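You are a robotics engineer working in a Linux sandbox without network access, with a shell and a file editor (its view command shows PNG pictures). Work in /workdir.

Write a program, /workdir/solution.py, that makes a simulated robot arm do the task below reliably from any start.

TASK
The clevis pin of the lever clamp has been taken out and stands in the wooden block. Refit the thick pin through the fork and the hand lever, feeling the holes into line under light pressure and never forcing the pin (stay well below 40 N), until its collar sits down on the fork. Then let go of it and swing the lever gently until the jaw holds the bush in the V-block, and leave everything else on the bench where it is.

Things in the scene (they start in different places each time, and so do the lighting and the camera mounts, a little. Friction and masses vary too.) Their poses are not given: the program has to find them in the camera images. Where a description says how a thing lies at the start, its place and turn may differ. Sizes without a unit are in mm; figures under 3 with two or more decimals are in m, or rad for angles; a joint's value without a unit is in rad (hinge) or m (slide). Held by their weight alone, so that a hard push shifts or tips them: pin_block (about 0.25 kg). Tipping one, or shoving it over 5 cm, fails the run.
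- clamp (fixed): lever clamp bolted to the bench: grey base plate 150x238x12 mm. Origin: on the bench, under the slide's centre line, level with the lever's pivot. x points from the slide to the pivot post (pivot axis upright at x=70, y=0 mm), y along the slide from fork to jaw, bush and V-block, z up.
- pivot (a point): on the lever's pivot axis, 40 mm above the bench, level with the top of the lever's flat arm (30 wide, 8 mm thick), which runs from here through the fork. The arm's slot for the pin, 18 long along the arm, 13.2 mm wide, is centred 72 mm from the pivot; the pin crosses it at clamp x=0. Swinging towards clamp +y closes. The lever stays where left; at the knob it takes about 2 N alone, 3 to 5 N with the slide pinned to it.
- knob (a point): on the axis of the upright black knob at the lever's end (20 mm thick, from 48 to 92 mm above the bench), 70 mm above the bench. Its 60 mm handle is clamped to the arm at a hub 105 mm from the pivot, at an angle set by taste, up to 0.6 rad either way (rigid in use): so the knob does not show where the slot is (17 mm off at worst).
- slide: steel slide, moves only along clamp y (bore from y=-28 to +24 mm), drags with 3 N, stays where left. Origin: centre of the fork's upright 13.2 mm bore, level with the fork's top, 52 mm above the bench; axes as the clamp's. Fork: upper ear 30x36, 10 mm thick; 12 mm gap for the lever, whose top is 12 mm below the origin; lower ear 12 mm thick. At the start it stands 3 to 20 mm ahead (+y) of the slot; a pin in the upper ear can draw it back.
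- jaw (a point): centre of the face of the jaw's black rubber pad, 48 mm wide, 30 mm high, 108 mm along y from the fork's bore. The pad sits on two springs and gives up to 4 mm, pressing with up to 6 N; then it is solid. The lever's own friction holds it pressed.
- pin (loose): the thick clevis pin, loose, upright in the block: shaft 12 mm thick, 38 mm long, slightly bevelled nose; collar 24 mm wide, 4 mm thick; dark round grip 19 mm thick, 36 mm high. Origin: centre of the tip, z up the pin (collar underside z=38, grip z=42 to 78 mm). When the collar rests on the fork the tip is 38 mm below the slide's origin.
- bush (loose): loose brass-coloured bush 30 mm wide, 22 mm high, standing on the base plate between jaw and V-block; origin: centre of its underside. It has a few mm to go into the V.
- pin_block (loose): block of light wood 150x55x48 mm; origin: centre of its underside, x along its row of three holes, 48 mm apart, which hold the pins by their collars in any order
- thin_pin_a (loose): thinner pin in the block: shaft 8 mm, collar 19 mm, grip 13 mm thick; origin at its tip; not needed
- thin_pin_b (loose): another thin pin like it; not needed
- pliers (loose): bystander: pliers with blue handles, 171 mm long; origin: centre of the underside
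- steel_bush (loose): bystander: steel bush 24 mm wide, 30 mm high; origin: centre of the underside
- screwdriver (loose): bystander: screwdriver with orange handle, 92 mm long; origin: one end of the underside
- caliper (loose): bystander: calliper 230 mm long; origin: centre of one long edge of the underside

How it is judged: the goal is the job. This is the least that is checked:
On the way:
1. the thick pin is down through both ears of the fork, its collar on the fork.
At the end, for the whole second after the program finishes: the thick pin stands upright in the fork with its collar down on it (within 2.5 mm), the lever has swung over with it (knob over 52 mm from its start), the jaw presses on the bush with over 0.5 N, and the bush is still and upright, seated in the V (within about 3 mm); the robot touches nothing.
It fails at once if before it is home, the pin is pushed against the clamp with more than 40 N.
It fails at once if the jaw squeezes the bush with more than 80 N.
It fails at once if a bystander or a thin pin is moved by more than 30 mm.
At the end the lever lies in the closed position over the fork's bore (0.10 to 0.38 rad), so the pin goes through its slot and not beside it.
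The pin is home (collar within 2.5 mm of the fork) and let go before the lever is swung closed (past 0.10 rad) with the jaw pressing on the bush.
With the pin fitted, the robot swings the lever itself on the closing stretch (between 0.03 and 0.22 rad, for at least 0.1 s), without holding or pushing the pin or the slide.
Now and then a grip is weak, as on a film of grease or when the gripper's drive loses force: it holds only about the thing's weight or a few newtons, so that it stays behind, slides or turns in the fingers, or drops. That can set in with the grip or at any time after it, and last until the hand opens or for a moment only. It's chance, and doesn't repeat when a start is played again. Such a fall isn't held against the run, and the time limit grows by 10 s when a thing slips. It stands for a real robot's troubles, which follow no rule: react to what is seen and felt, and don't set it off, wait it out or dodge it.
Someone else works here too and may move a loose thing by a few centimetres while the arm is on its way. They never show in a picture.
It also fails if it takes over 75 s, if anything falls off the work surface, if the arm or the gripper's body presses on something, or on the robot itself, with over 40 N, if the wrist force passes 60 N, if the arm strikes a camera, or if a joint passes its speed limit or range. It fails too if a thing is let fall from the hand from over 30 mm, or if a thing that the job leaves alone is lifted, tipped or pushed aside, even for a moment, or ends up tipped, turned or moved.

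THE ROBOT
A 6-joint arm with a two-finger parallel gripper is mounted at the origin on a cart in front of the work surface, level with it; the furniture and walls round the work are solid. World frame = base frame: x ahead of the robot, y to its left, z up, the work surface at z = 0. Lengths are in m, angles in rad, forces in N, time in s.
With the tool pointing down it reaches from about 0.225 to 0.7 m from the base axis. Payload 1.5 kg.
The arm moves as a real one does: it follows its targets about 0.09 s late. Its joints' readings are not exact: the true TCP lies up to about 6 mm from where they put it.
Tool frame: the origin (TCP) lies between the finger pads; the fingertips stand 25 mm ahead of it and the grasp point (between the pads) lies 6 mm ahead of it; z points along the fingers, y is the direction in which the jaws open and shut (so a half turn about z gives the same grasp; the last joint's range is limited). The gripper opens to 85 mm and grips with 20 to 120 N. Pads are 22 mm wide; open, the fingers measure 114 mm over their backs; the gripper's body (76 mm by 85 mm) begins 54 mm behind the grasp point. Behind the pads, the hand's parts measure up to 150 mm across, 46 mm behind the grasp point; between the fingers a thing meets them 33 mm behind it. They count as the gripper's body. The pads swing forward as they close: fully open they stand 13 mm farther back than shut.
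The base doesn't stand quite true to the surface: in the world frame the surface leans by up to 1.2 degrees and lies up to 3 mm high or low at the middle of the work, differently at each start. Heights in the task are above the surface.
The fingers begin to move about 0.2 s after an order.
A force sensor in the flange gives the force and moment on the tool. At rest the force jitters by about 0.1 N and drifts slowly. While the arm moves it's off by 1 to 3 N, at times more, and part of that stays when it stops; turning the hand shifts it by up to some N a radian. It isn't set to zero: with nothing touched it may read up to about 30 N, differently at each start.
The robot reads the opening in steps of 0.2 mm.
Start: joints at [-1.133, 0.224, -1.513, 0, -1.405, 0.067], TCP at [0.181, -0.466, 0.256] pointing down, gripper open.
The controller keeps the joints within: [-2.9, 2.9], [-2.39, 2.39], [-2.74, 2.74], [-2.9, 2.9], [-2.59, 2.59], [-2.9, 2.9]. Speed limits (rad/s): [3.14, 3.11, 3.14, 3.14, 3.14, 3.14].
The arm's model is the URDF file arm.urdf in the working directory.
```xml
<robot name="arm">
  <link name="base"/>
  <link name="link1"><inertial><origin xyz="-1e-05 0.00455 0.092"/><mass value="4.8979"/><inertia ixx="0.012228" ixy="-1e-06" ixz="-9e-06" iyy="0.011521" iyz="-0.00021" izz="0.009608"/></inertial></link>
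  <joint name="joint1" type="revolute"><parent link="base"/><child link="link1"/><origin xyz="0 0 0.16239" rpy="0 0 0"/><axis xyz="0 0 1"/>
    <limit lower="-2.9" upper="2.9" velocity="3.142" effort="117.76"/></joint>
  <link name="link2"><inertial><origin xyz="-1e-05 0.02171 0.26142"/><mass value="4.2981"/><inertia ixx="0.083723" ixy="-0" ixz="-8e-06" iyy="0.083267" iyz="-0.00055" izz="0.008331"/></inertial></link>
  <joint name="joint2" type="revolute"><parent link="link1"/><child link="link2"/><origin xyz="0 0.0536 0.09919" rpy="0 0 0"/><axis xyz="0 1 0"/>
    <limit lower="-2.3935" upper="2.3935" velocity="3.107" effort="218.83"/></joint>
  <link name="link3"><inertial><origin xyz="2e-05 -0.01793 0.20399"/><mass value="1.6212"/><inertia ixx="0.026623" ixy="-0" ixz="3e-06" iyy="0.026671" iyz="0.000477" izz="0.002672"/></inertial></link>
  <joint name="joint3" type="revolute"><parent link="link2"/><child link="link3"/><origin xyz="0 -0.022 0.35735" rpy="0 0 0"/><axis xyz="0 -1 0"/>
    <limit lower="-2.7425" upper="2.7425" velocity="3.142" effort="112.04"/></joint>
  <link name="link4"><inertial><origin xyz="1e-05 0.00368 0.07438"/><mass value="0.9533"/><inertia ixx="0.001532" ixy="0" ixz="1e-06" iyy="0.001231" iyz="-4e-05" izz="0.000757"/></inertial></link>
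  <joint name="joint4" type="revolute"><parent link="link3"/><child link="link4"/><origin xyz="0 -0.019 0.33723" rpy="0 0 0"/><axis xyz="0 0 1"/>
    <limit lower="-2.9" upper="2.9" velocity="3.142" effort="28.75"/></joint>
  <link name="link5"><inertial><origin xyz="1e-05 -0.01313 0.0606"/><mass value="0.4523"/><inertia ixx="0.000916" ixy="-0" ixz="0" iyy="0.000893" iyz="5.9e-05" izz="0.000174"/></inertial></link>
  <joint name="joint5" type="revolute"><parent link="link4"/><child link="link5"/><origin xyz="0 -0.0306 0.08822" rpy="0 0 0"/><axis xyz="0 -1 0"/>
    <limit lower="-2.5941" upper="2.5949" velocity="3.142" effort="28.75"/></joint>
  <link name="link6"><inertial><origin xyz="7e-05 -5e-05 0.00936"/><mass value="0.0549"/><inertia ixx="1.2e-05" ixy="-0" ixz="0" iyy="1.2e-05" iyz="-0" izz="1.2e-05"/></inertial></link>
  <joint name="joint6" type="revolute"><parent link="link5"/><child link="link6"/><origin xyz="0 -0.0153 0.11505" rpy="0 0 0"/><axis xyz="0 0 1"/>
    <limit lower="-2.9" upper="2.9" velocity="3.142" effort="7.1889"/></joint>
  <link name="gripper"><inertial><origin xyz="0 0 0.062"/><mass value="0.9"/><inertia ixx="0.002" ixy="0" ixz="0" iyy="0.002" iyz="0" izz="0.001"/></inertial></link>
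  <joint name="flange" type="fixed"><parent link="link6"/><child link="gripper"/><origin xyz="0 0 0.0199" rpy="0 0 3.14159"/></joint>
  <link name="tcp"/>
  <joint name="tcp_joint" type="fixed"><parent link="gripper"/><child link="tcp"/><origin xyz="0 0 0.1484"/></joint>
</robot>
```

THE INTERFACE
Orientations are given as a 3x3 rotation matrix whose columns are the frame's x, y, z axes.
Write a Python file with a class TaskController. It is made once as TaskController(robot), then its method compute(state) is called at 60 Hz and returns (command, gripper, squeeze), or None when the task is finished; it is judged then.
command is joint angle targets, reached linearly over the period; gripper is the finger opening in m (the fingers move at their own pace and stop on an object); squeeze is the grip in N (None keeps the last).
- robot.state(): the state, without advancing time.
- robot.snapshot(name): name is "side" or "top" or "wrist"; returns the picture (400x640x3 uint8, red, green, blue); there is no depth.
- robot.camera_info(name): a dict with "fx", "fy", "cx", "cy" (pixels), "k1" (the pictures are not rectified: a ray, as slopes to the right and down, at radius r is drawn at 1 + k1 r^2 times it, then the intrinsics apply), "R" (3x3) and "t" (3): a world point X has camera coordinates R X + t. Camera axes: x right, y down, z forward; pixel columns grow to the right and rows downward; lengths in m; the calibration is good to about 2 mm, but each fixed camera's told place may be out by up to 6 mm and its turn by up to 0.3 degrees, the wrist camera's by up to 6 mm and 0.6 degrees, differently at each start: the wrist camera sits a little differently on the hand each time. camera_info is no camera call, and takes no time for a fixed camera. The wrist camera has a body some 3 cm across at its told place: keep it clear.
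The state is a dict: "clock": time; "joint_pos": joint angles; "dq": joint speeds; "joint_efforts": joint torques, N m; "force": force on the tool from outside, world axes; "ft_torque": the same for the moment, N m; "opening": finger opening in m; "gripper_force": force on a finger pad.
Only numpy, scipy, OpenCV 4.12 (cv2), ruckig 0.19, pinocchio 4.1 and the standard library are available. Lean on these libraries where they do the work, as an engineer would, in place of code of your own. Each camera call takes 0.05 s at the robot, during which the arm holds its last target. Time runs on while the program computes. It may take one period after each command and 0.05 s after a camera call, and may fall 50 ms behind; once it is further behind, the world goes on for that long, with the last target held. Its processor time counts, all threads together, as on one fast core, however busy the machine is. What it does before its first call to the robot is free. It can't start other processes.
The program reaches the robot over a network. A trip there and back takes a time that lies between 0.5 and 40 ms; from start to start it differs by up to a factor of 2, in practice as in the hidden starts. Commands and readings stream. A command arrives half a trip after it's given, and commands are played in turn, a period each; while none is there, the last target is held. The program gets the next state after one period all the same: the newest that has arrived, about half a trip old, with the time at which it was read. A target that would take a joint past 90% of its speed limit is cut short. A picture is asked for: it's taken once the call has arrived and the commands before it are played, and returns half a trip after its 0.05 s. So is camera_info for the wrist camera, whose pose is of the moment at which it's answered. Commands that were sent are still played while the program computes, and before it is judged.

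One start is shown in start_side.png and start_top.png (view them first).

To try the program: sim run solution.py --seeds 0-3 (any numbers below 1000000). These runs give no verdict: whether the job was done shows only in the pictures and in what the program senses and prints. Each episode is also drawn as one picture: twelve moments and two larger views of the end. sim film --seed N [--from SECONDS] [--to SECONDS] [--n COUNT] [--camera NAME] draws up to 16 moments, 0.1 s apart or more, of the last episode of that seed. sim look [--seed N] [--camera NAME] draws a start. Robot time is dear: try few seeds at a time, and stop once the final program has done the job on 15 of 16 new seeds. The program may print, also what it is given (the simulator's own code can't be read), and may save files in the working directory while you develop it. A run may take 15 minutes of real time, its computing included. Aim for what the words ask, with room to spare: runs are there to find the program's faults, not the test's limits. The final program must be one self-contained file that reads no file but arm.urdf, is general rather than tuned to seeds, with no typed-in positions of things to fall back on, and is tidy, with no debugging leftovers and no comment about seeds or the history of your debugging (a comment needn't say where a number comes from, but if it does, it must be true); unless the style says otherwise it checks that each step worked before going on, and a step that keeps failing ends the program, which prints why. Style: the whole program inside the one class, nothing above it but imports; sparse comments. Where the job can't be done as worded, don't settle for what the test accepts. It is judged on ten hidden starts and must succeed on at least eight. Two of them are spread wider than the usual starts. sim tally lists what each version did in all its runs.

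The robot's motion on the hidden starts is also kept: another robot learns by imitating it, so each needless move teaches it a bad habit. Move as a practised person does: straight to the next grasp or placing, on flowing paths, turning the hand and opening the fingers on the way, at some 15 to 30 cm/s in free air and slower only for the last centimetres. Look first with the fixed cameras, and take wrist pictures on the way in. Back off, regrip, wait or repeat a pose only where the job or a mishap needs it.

View /workdir/start_side.png

View /workdir/start_top.png

```bash
cd /workdir; ls -la; sim --help; sim run --help; sim look --help; sim film --help; nproc; python3 -V; python3 -c "import matplotlib; print(matplotlib.__version__)"
```

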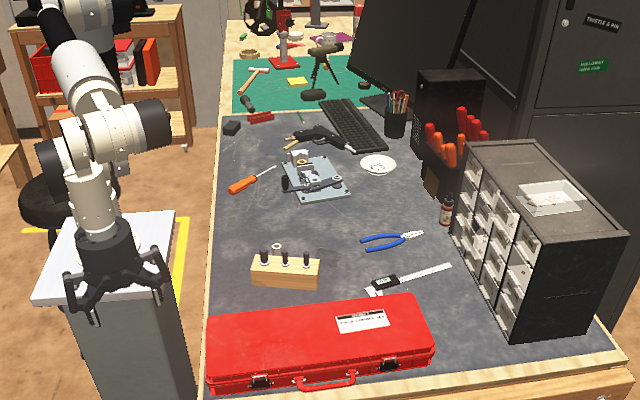

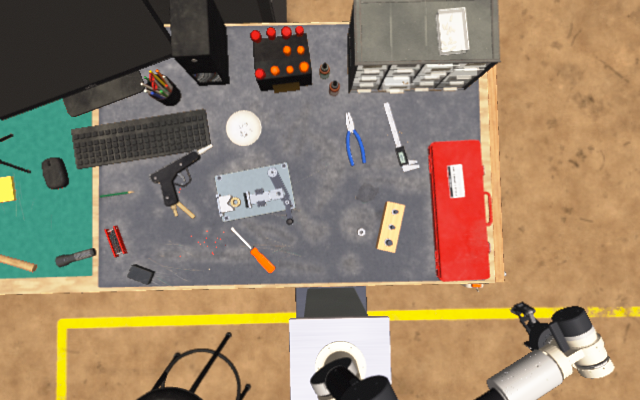

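```text
total 748
drwxr-xr-x  3 agent agent   4096 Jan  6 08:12 .
drwxr-xr-x 23 root  root    4096 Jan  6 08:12 ..
-rw-r--r--  1 agent agent   3036 Jan  1  1970 arm.urdf
drwxr-xr-x  2 agent agent   4096 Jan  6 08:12 pics
-rw-r--r--  1 agent agent 404627 Jan  1  1970 start_side.png
-rw-r--r--  1 agent agent 341701 Jan  1  1970 start_top.png
usage: sim [-h] {run,look,film,tally} ...

positional arguments:
  {run,look,film,tally}

options:
  -h, --help            show this help message and exit
usage: sim run [-h] [--seeds SEEDS] [--film] program

positional arguments:
  program

options:
  -h, --help     show this help message and exit
  --seeds SEEDS
  --film
usage: sim look [-h] [--seed SEED] [--camera CAMERA]

options:
  -h, --help       show this help message and exit
  --seed SEED
  --camera CAMERA
usage: sim film [-h] [--seed SEED] [--from START] [--to STOP] [--n N]
                [--camera CAMERA]

options:
  -h, --help       show this help message and exit
  --seed SEED
  --from START
  --to STOP
  --n N
  --camera CAMERA
4
Python 3.13.15
Traceback (most recent call last):
  File "<string>", line 1, in <module>
    import matplotlib; print(matplotlib.__version__)
    ^^^^^^^^^^^^^^^^^
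ModuleNotFoundError: No module named 'matplotlib'
```

```bash
cd /workdir; for s in 0 1 2 3 4 5; do for c in top side; do sim look --seed $s --camera $c; done; done; sim look --seed 0 --camera wrist; ls pics; sim tally
```

```text
picture: /workdir/pics/look_1.png
picture: /workdir/pics/look_2.png
picture: /workdir/pics/look_3.png
picture: /workdir/pics/look_4.png
picture: /workdir/pics/look_5.png
picture: /workdir/pics/look_6.png
picture: /workdir/pics/look_7.png
picture: /workdir/pics/look_8.png
picture: /workdir/pics/look_9.png
picture: /workdir/pics/look_10.png
picture: /workdir/pics/look_11.png
picture: /workdir/pics/look_12.png
picture: /workdir/pics/look_13.png
look_1.png
look_10.png
look_11.png
look_12.png
look_13.png
look_2.png
look_3.png
look_4.png
look_5.png
look_6.png
look_7.png
look_8.png
look_9.png
no runs yet
```

```bash
cd /workdir; python3 -c "
import cv2,numpy as np
im=[cv2.imread(f'pics/look_{i}.png') for i in range(1,14)]
print([i.shape for i in im])
cv2.imwrite('/tmp/a.png',np.vstack([np.hstack(im[i:i+2]) for i in (0,2,4)]))
cv2.imwrite('/tmp/b.png',np.vstack([np.hstack(im[i:i+2]) for i in (6,8,10)]))
"
```

View /tmp/a.png

View /tmp/b.png

View /workdir/pics/look_13.png

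```text
[(400, 640, 3), (400, 640, 3), (400, 640, 3), (400, 640, 3), (400, 640, 3), (400, 640, 3), (400, 640, 3), (400, 640, 3), (400, 640, 3), (400, 640, 3), (400, 640, 3), (400, 640, 3), (400, 640, 3)]
```

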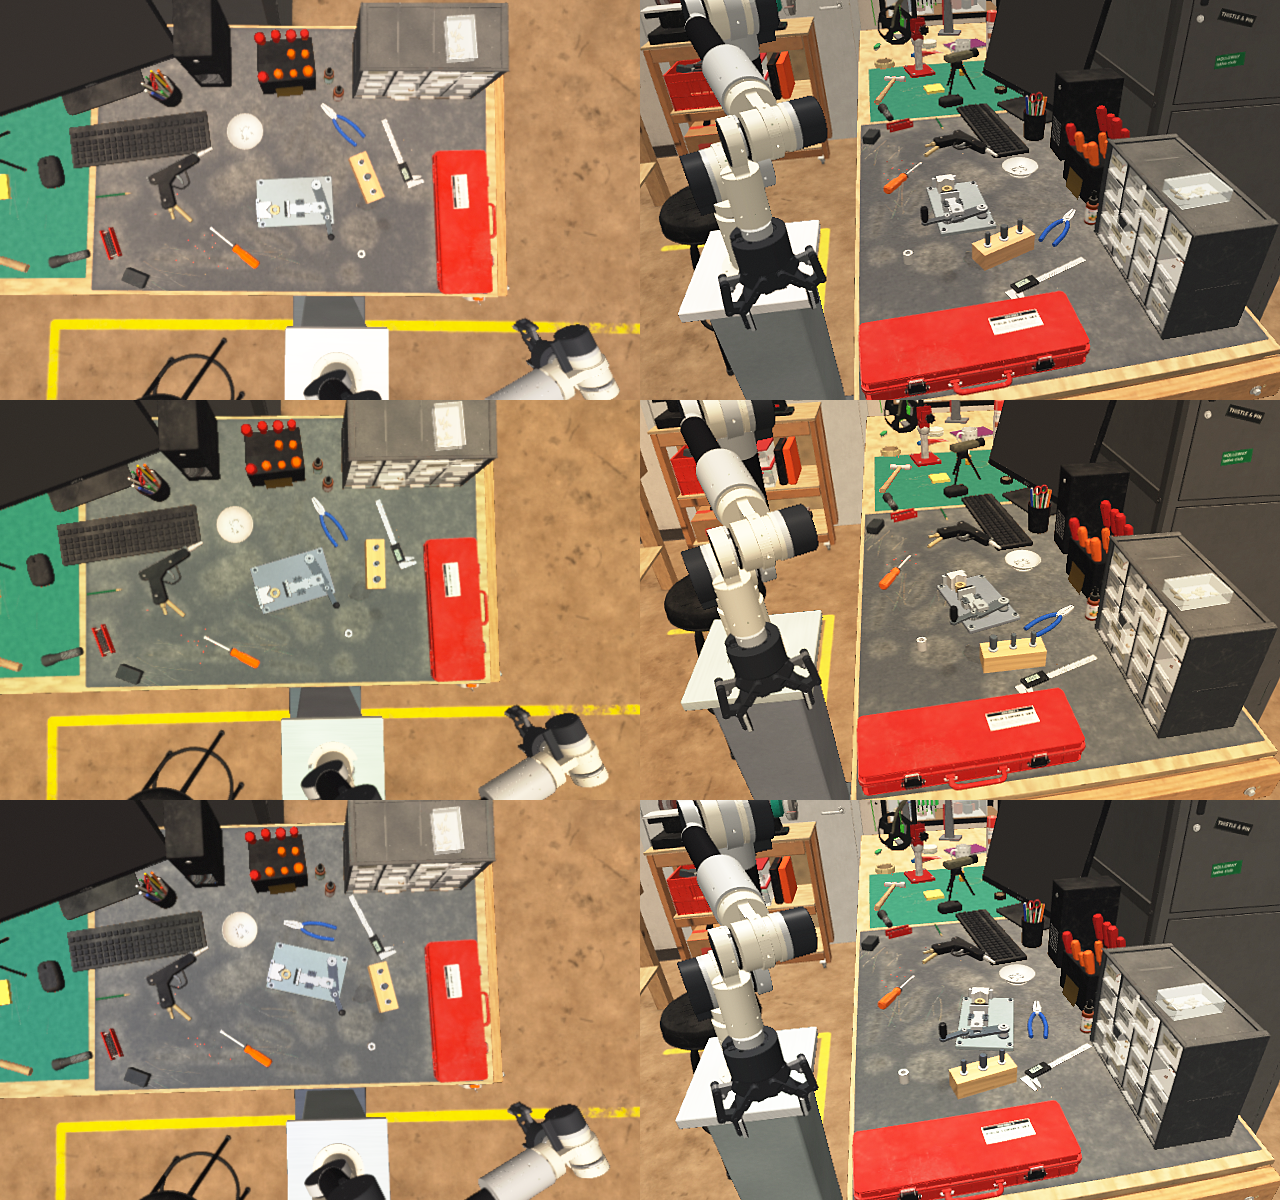

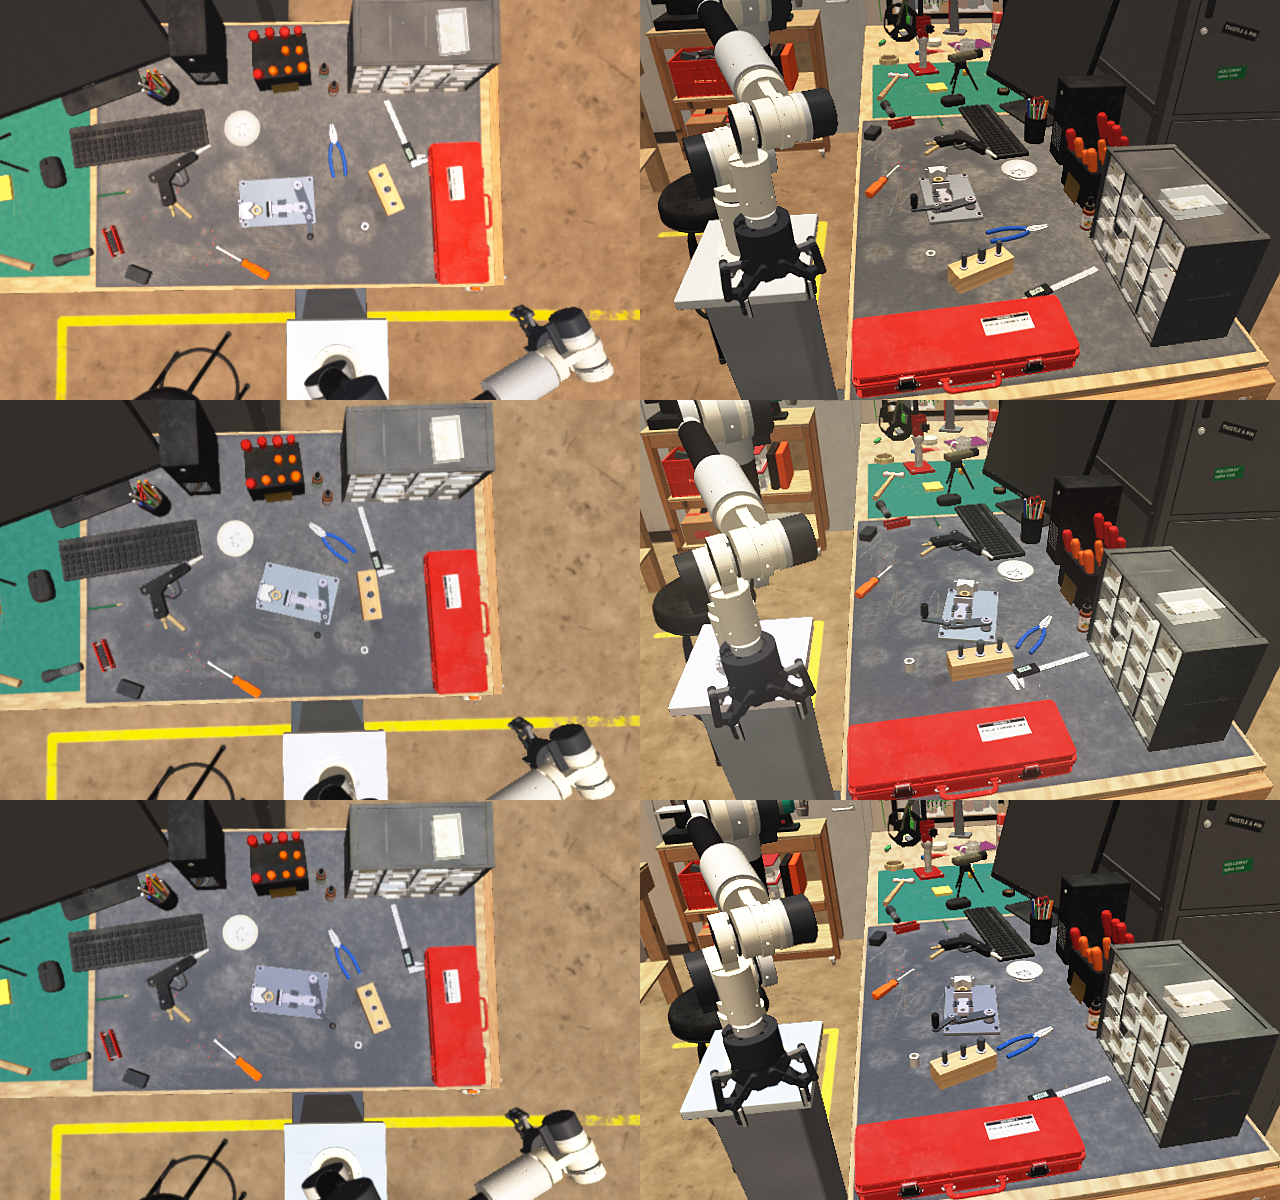

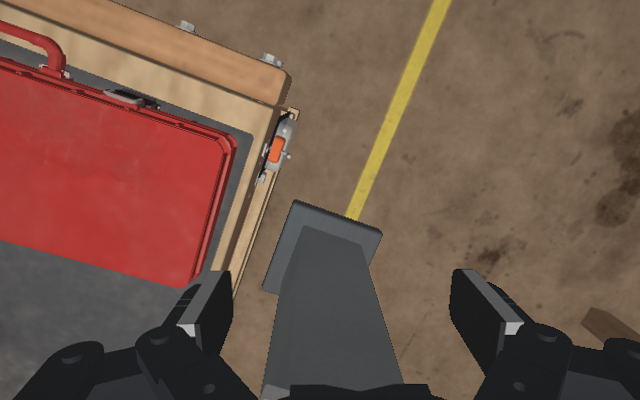

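```bash
cd /workdir; mkdir -p dev data; cat > dev/p0.py <<'E'
import numpy as np, pickle, pinocchio as pin, os
class TaskController:
    def __init__(s, robot):
        np.set_printoptions(precision=4,suppress=True)
        m=pin.buildModelFromUrdf('arm.urdf'); d=m.createData()
        st=robot.state(); print(st)
        pin.framesForwardKinematics(m,d,np.array(st['joint_pos']))
        T=d.oMf[m.getFrameId('tcp')].homogeneous; print(T)
        out={}
        for n in ('top','side','wrist'):
            c=robot.camera_info(n); print(n,c); R=np.array(c['R']);t=np.array(c['t']); print('pos',-R.T@t)
            out[n]=(robot.snapshot(n),c); print(robot.state()['clock'])
        W=np.eye(4);W[:3,:3]=R.T;W[:3,3]=-R.T@t
        print(np.linalg.inv(T)@W); print(os.getcwd())
        pickle.dump(out,open('data/first.pkl','wb'))
    def compute(s,state): return None
E
sim run dev/p0.py --seeds 0; ls data
```

```text
seed 0: ran (1.51 s)
  peaks (forces smoothed over 0.04 s; joint_speed as a share of its limit): {'wrist_N': 0.01, 'joint_speed': 0.0}
  printed:
    {'clock': 0.0, 'joint_pos': array([-1.1334,  0.2244, -1.5139,  0.0001, -1.4046,  0.0666]), 'dq': array([ 0.0003, -0.0005, -0.0008, -0.0001, -0.0012, -0.0003]), 'joint_efforts': array([ -0.1037, -24.8959,  12.6892,  -0.5954,  -0.0091,   0.0017]), 'force': array([  9.5749,  18.6412, -31.2393]), 'ft_torque': array([ 0.5987, -0.035 ,  0.1641]), 'gripper_force': 0.0, 'opening': 0.085358}
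    [[ 0.3623 -0.932  -0.0004  0.1811]
     [-0.932  -0.3623  0.0012 -0.4658]
     [-0.0012 -0.     -1.      0.2557]
     [ 0.      0.      0.      1.    ]]
    top {'fx': 438.4580595300488, 'fy': 438.4580595300488, 'cx': 316.59784373640144, 'cy': 194.13401188127008, 'k1': 0.024323494844723327, 'R': array([[ 0.0027, -1.    , -0.0096],
           [-0.9986, -0.0022, -0.0522],
           [ 0.0522,  0.0097, -0.9986]]), 't': array([0.0633, 0.569 , 1.359 ])}
    pos [0.4972 0.0513 1.3873]
    0.0583
    side {'fx': 504.76438316753945, 'fy': 504.76438316753945, 'cx': 326.8238989318886, 'cy': 204.55028958844335, 'k1': -0.08914813289631268, 'R': array([[ 0.9847, -0.1727, -0.0224],
           [-0.1129, -0.5349, -0.8373],
           [ 0.1326,  0.8271, -0.5462]]), 't': array([-0.5303,  0.1453,  1.2446])}
    pos [ 0.3735 -1.0432  0.7896]
    0.125
    wrist {'fx': 361.9033871987498, 'fy': 361.9033871987498, 'cx': 320.3748659482886, 'cy': 201.81629289833947, 'k1': 0.024677672725094114, 'R': array([[-0.9322, -0.3621, -0.0004],
           [-0.3483,  0.8965,  0.2739],
           [-0.0988,  0.2554, -0.9618]]), 't': array([0.0059, 0.4449, 0.5143])}
    pos [ 0.2113 -0.528   0.3728]
    0.2
    [[-0.0003 -0.9621 -0.2727  0.0688]
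     [ 1.     -0.0002 -0.0005 -0.0056]
     [ 0.0004 -0.2727  0.9621 -0.1171]
     [ 0.      0.      0.      1.    ]]
    /workdir
1 run
first.pkl
```

```bash
cd /workdir; cat > dev/p1.py <<'E'
import numpy as np, pickle, pinocchio as pin
class TaskController:
    def __init__(s, robot):
        s.r=robot; s.m=pin.buildModelFromUrdf('arm.urdf'); s.d=s.m.createData(); s.f=s.m.getFrameId('tcp')
        s.q=np.array(robot.state()['joint_pos']); s.g=0.085; s.gen=s.run(); s.shots=[]; s.log=[]
    def fk(s,q):
        pin.framesForwardKinematics(s.m,s.d,q); return s.d.oMf[s.f].homogeneous.copy()
    def ik(s,p,yaw):
        c,n=np.cos(yaw),np.sin(yaw); R=np.array([[c,n,0],[n,-c,0],[0,0,-1.]]); q=s.q.copy()
        for i in range(100):
            T=s.fk(q); e=np.r_[p-T[:3,3],pin.log3(R@T[:3,:3].T)]
            J=pin.computeFrameJacobian(s.m,s.d,q,s.f,pin.LOCAL_WORLD_ALIGNED); q=q+0.3*np.linalg.solve(J,e)
        return q
    def go(s,p,yaw,T):
        a=s.q.copy(); b=s.ik(np.array(p),yaw); n=int(T*60)
        for i in range(1,n+1):
            u=i/n; s.q=a+(b-a)*(10*u**3-15*u**4+6*u**5); yield
        for i in range(20): yield
    def shot(s,n):
        t0=s.r.state(); im=s.r.snapshot(n); t1=s.r.state(); c=s.r.camera_info(n); t2=s.r.state()
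        s.shots.append(dict(name=n,im=im,cam=c,T=s.fk(np.array(t1['joint_pos'])),st=t1)); print(n,t0['clock'],t1['clock'],t2['clock'])
    def run(s):
        s.shot('top'); s.shot('side')
        for p,yaw,T,g in [((.52,-.10,.22),.3,2,.085),((.52,-.10,.14),.3,.8,.045),((.44,.13,.24),0,1.5,.045),((.44,.09,.15),0,1,.019),((.44,.09,.11),0,.7,.019),((.44,.13,.13),1.4,1.5,0.0),((.42,.06,.13),-1.2,2.2,0.03)]:
            s.g=g; yield from s.go(p,yaw,T); s.shot('wrist')
        s.shot('side')
        pickle.dump((s.shots,s.log),open('data/p1.pkl','wb'))
    def compute(s,st):
        s.log.append((st,s.q.copy()))
        try: next(s.gen)
        except StopIteration: return None
        return s.q,s.g,40
E
sim run dev/p1.py --seeds 0; python3 -c "
import cv2,numpy as np,pickle
S,L=pickle.load(open('data/p1.pkl','rb'))
im=[s['im'][:,:,::-1] for s in S[2:]]
for i,a in enumerate(im): cv2.imwrite(f'/tmp/w{i}.png',cv2.resize(a,None,fx=2,fy=2,interpolation=cv2.INTER_CUBIC))
cv2.imwrite('/tmp/a.png',np.vstack([np.hstack(im[i:i+2]) for i in (0,2,4,6)]))
np.set_printoptions(precision=4,suppress=True)
for s in S[2:-1]:
    c=s['cam'];W=np.eye(4);W[:3,:3]=c['R'];W[:3,3]=c['t'];print(np.linalg.inv(W@s['T'])[:3].ravel())
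"
```

View /tmp/a.png

```text
seed 0: ran (14.09 s)
  peaks (forces smoothed over 0.04 s; joint_speed as a share of its limit): {'wrist_N': 1.09, 'joint_speed': 0.64}
  printed:
    top 0.0 0.0583 0.0583
    side 0.0583 0.125 0.125
    wrist 2.4583 2.525 2.5333
    wrist 3.6667 3.7333 3.75
    wrist 5.5833 5.65 5.6667
    wrist 7.0 7.0667 7.075
    wrist 8.1083 8.175 8.1917
    wrist 10.025 10.0917 10.1083
    wrist 12.6417 12.7083 12.7167
    side 12.7167 12.7833 12.7833
seed 0 drawn, picture: /workdir/pics/film_2_0.png
1 run
[-0.0003 -0.9621 -0.2727  0.0688  1.     -0.0002 -0.0005 -0.0056  0.0004
 -0.2727  0.9621 -0.1171]
[-0.0003 -0.9621 -0.2728  0.0688  1.     -0.0002 -0.0005 -0.0056  0.0005
 -0.2728  0.9621 -0.1171]
[-0.0003 -0.9621 -0.2727  0.0688  1.     -0.0002 -0.0005 -0.0056  0.0004
 -0.2727  0.9621 -0.1171]
[-0.0003 -0.9621 -0.2727  0.0688  1.     -0.0002 -0.0005 -0.0056  0.0004
 -0.2727  0.9621 -0.1171]
[-0.0003 -0.9621 -0.2727  0.0688  1.     -0.0002 -0.0005 -0.0056  0.0004
 -0.2727  0.9621 -0.1171]
[-0.0002 -0.9621 -0.2727  0.0688  1.     -0.0001 -0.0004 -0.0056  0.0004
 -0.2727  0.9621 -0.1172]
[-0.0003 -0.9621 -0.2727  0.0688  1.     -0.0002 -0.0005 -0.0056  0.0004
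 -0.2727  0.9621 -0.1171]
```

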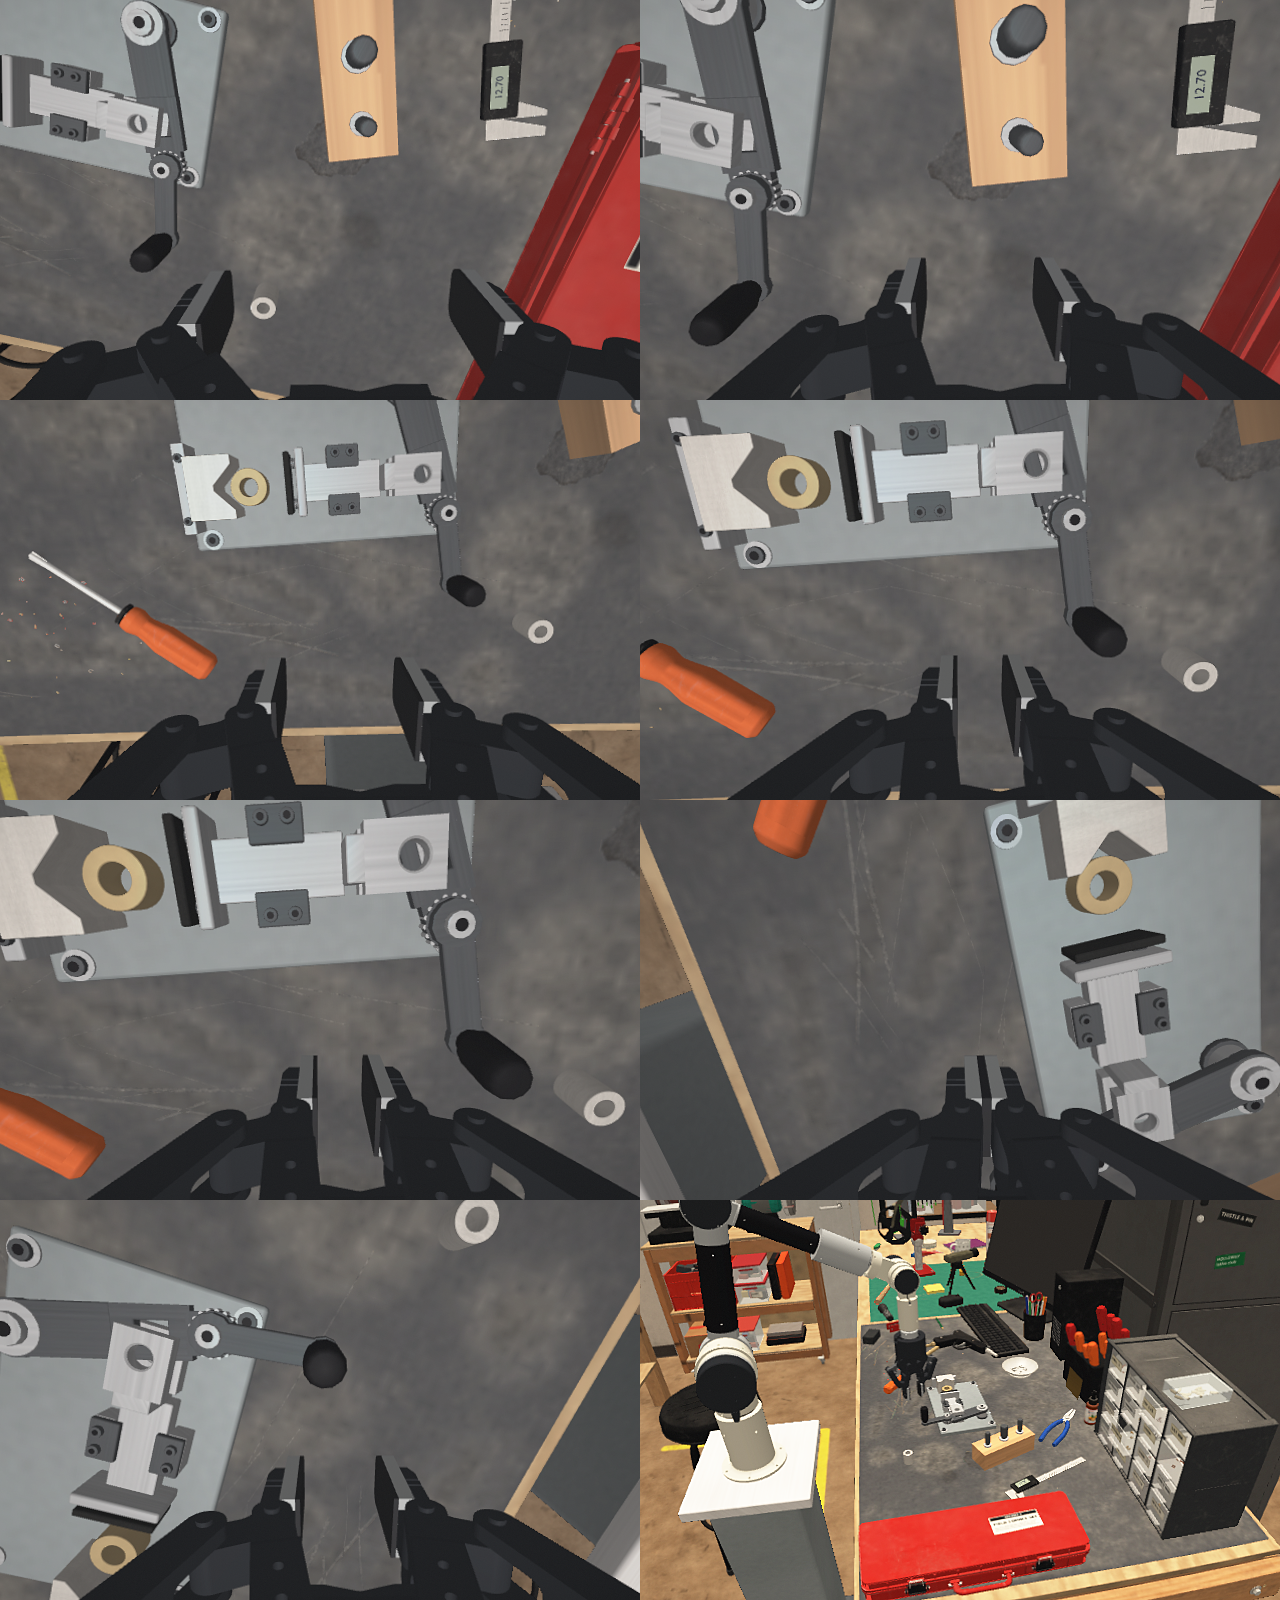

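View /tmp/w1.png

View /tmp/w4.png

View /tmp/w6.png

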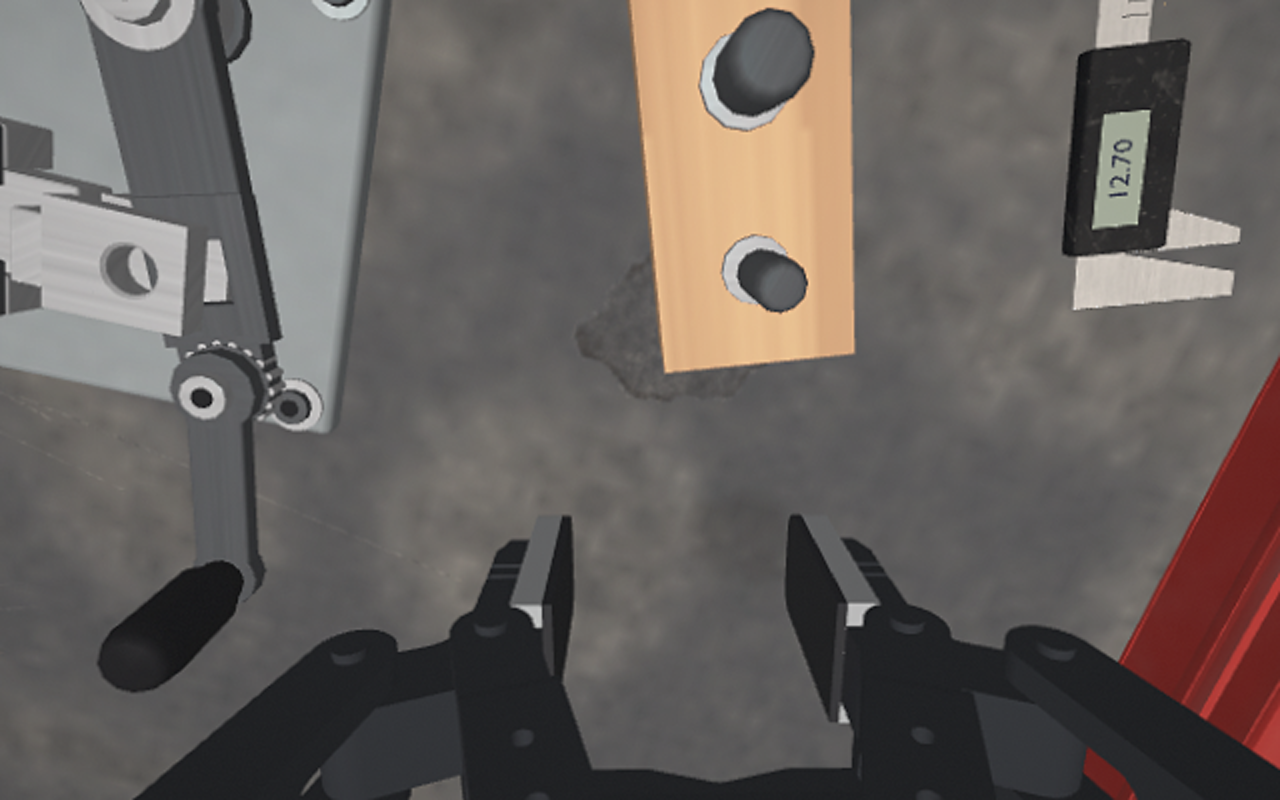

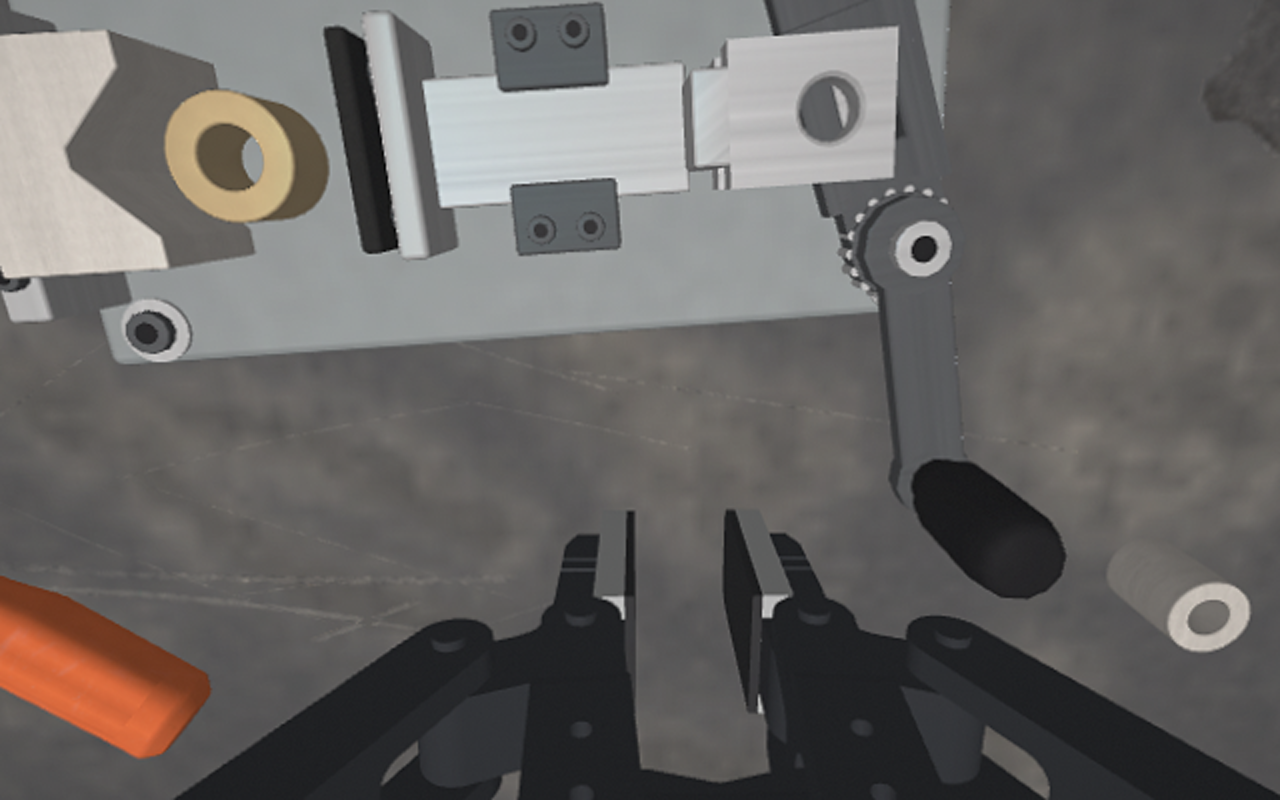

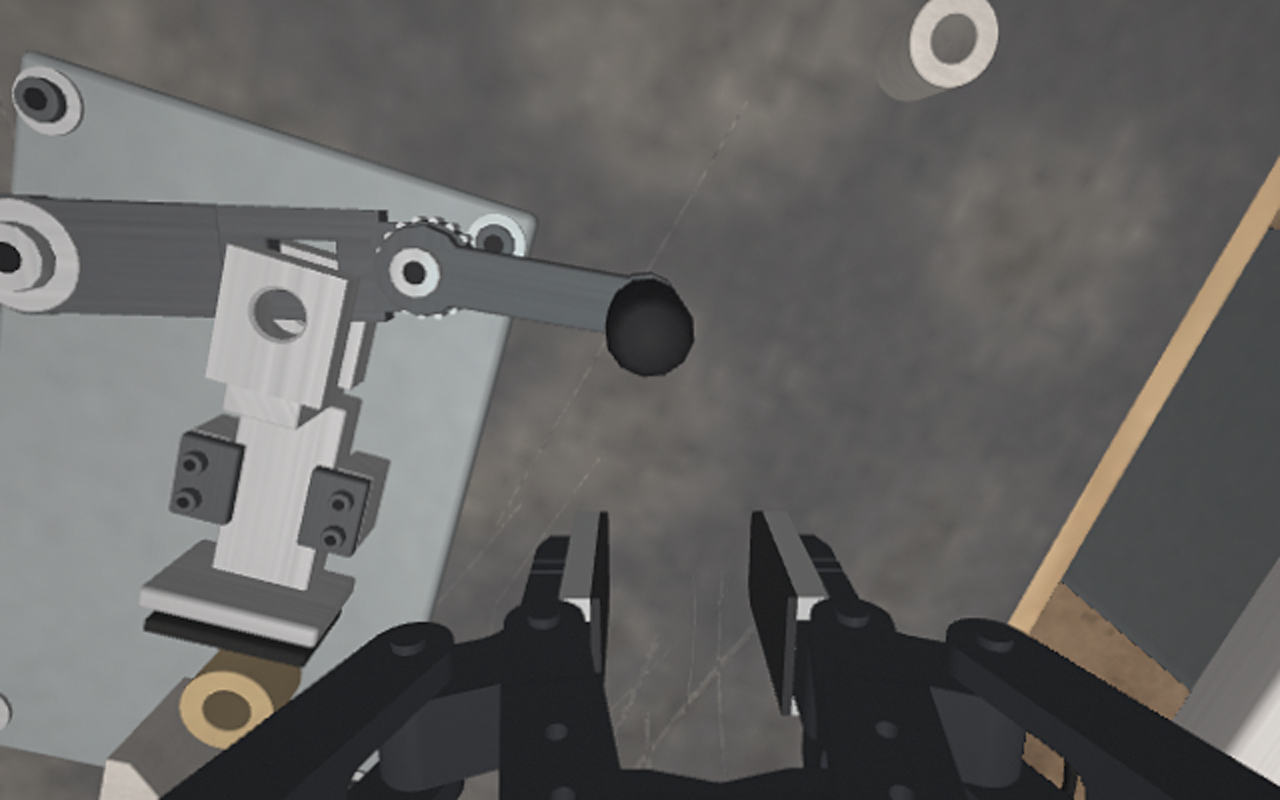

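View /tmp/w0.png

View /tmp/w3.png

View /tmp/w5.png

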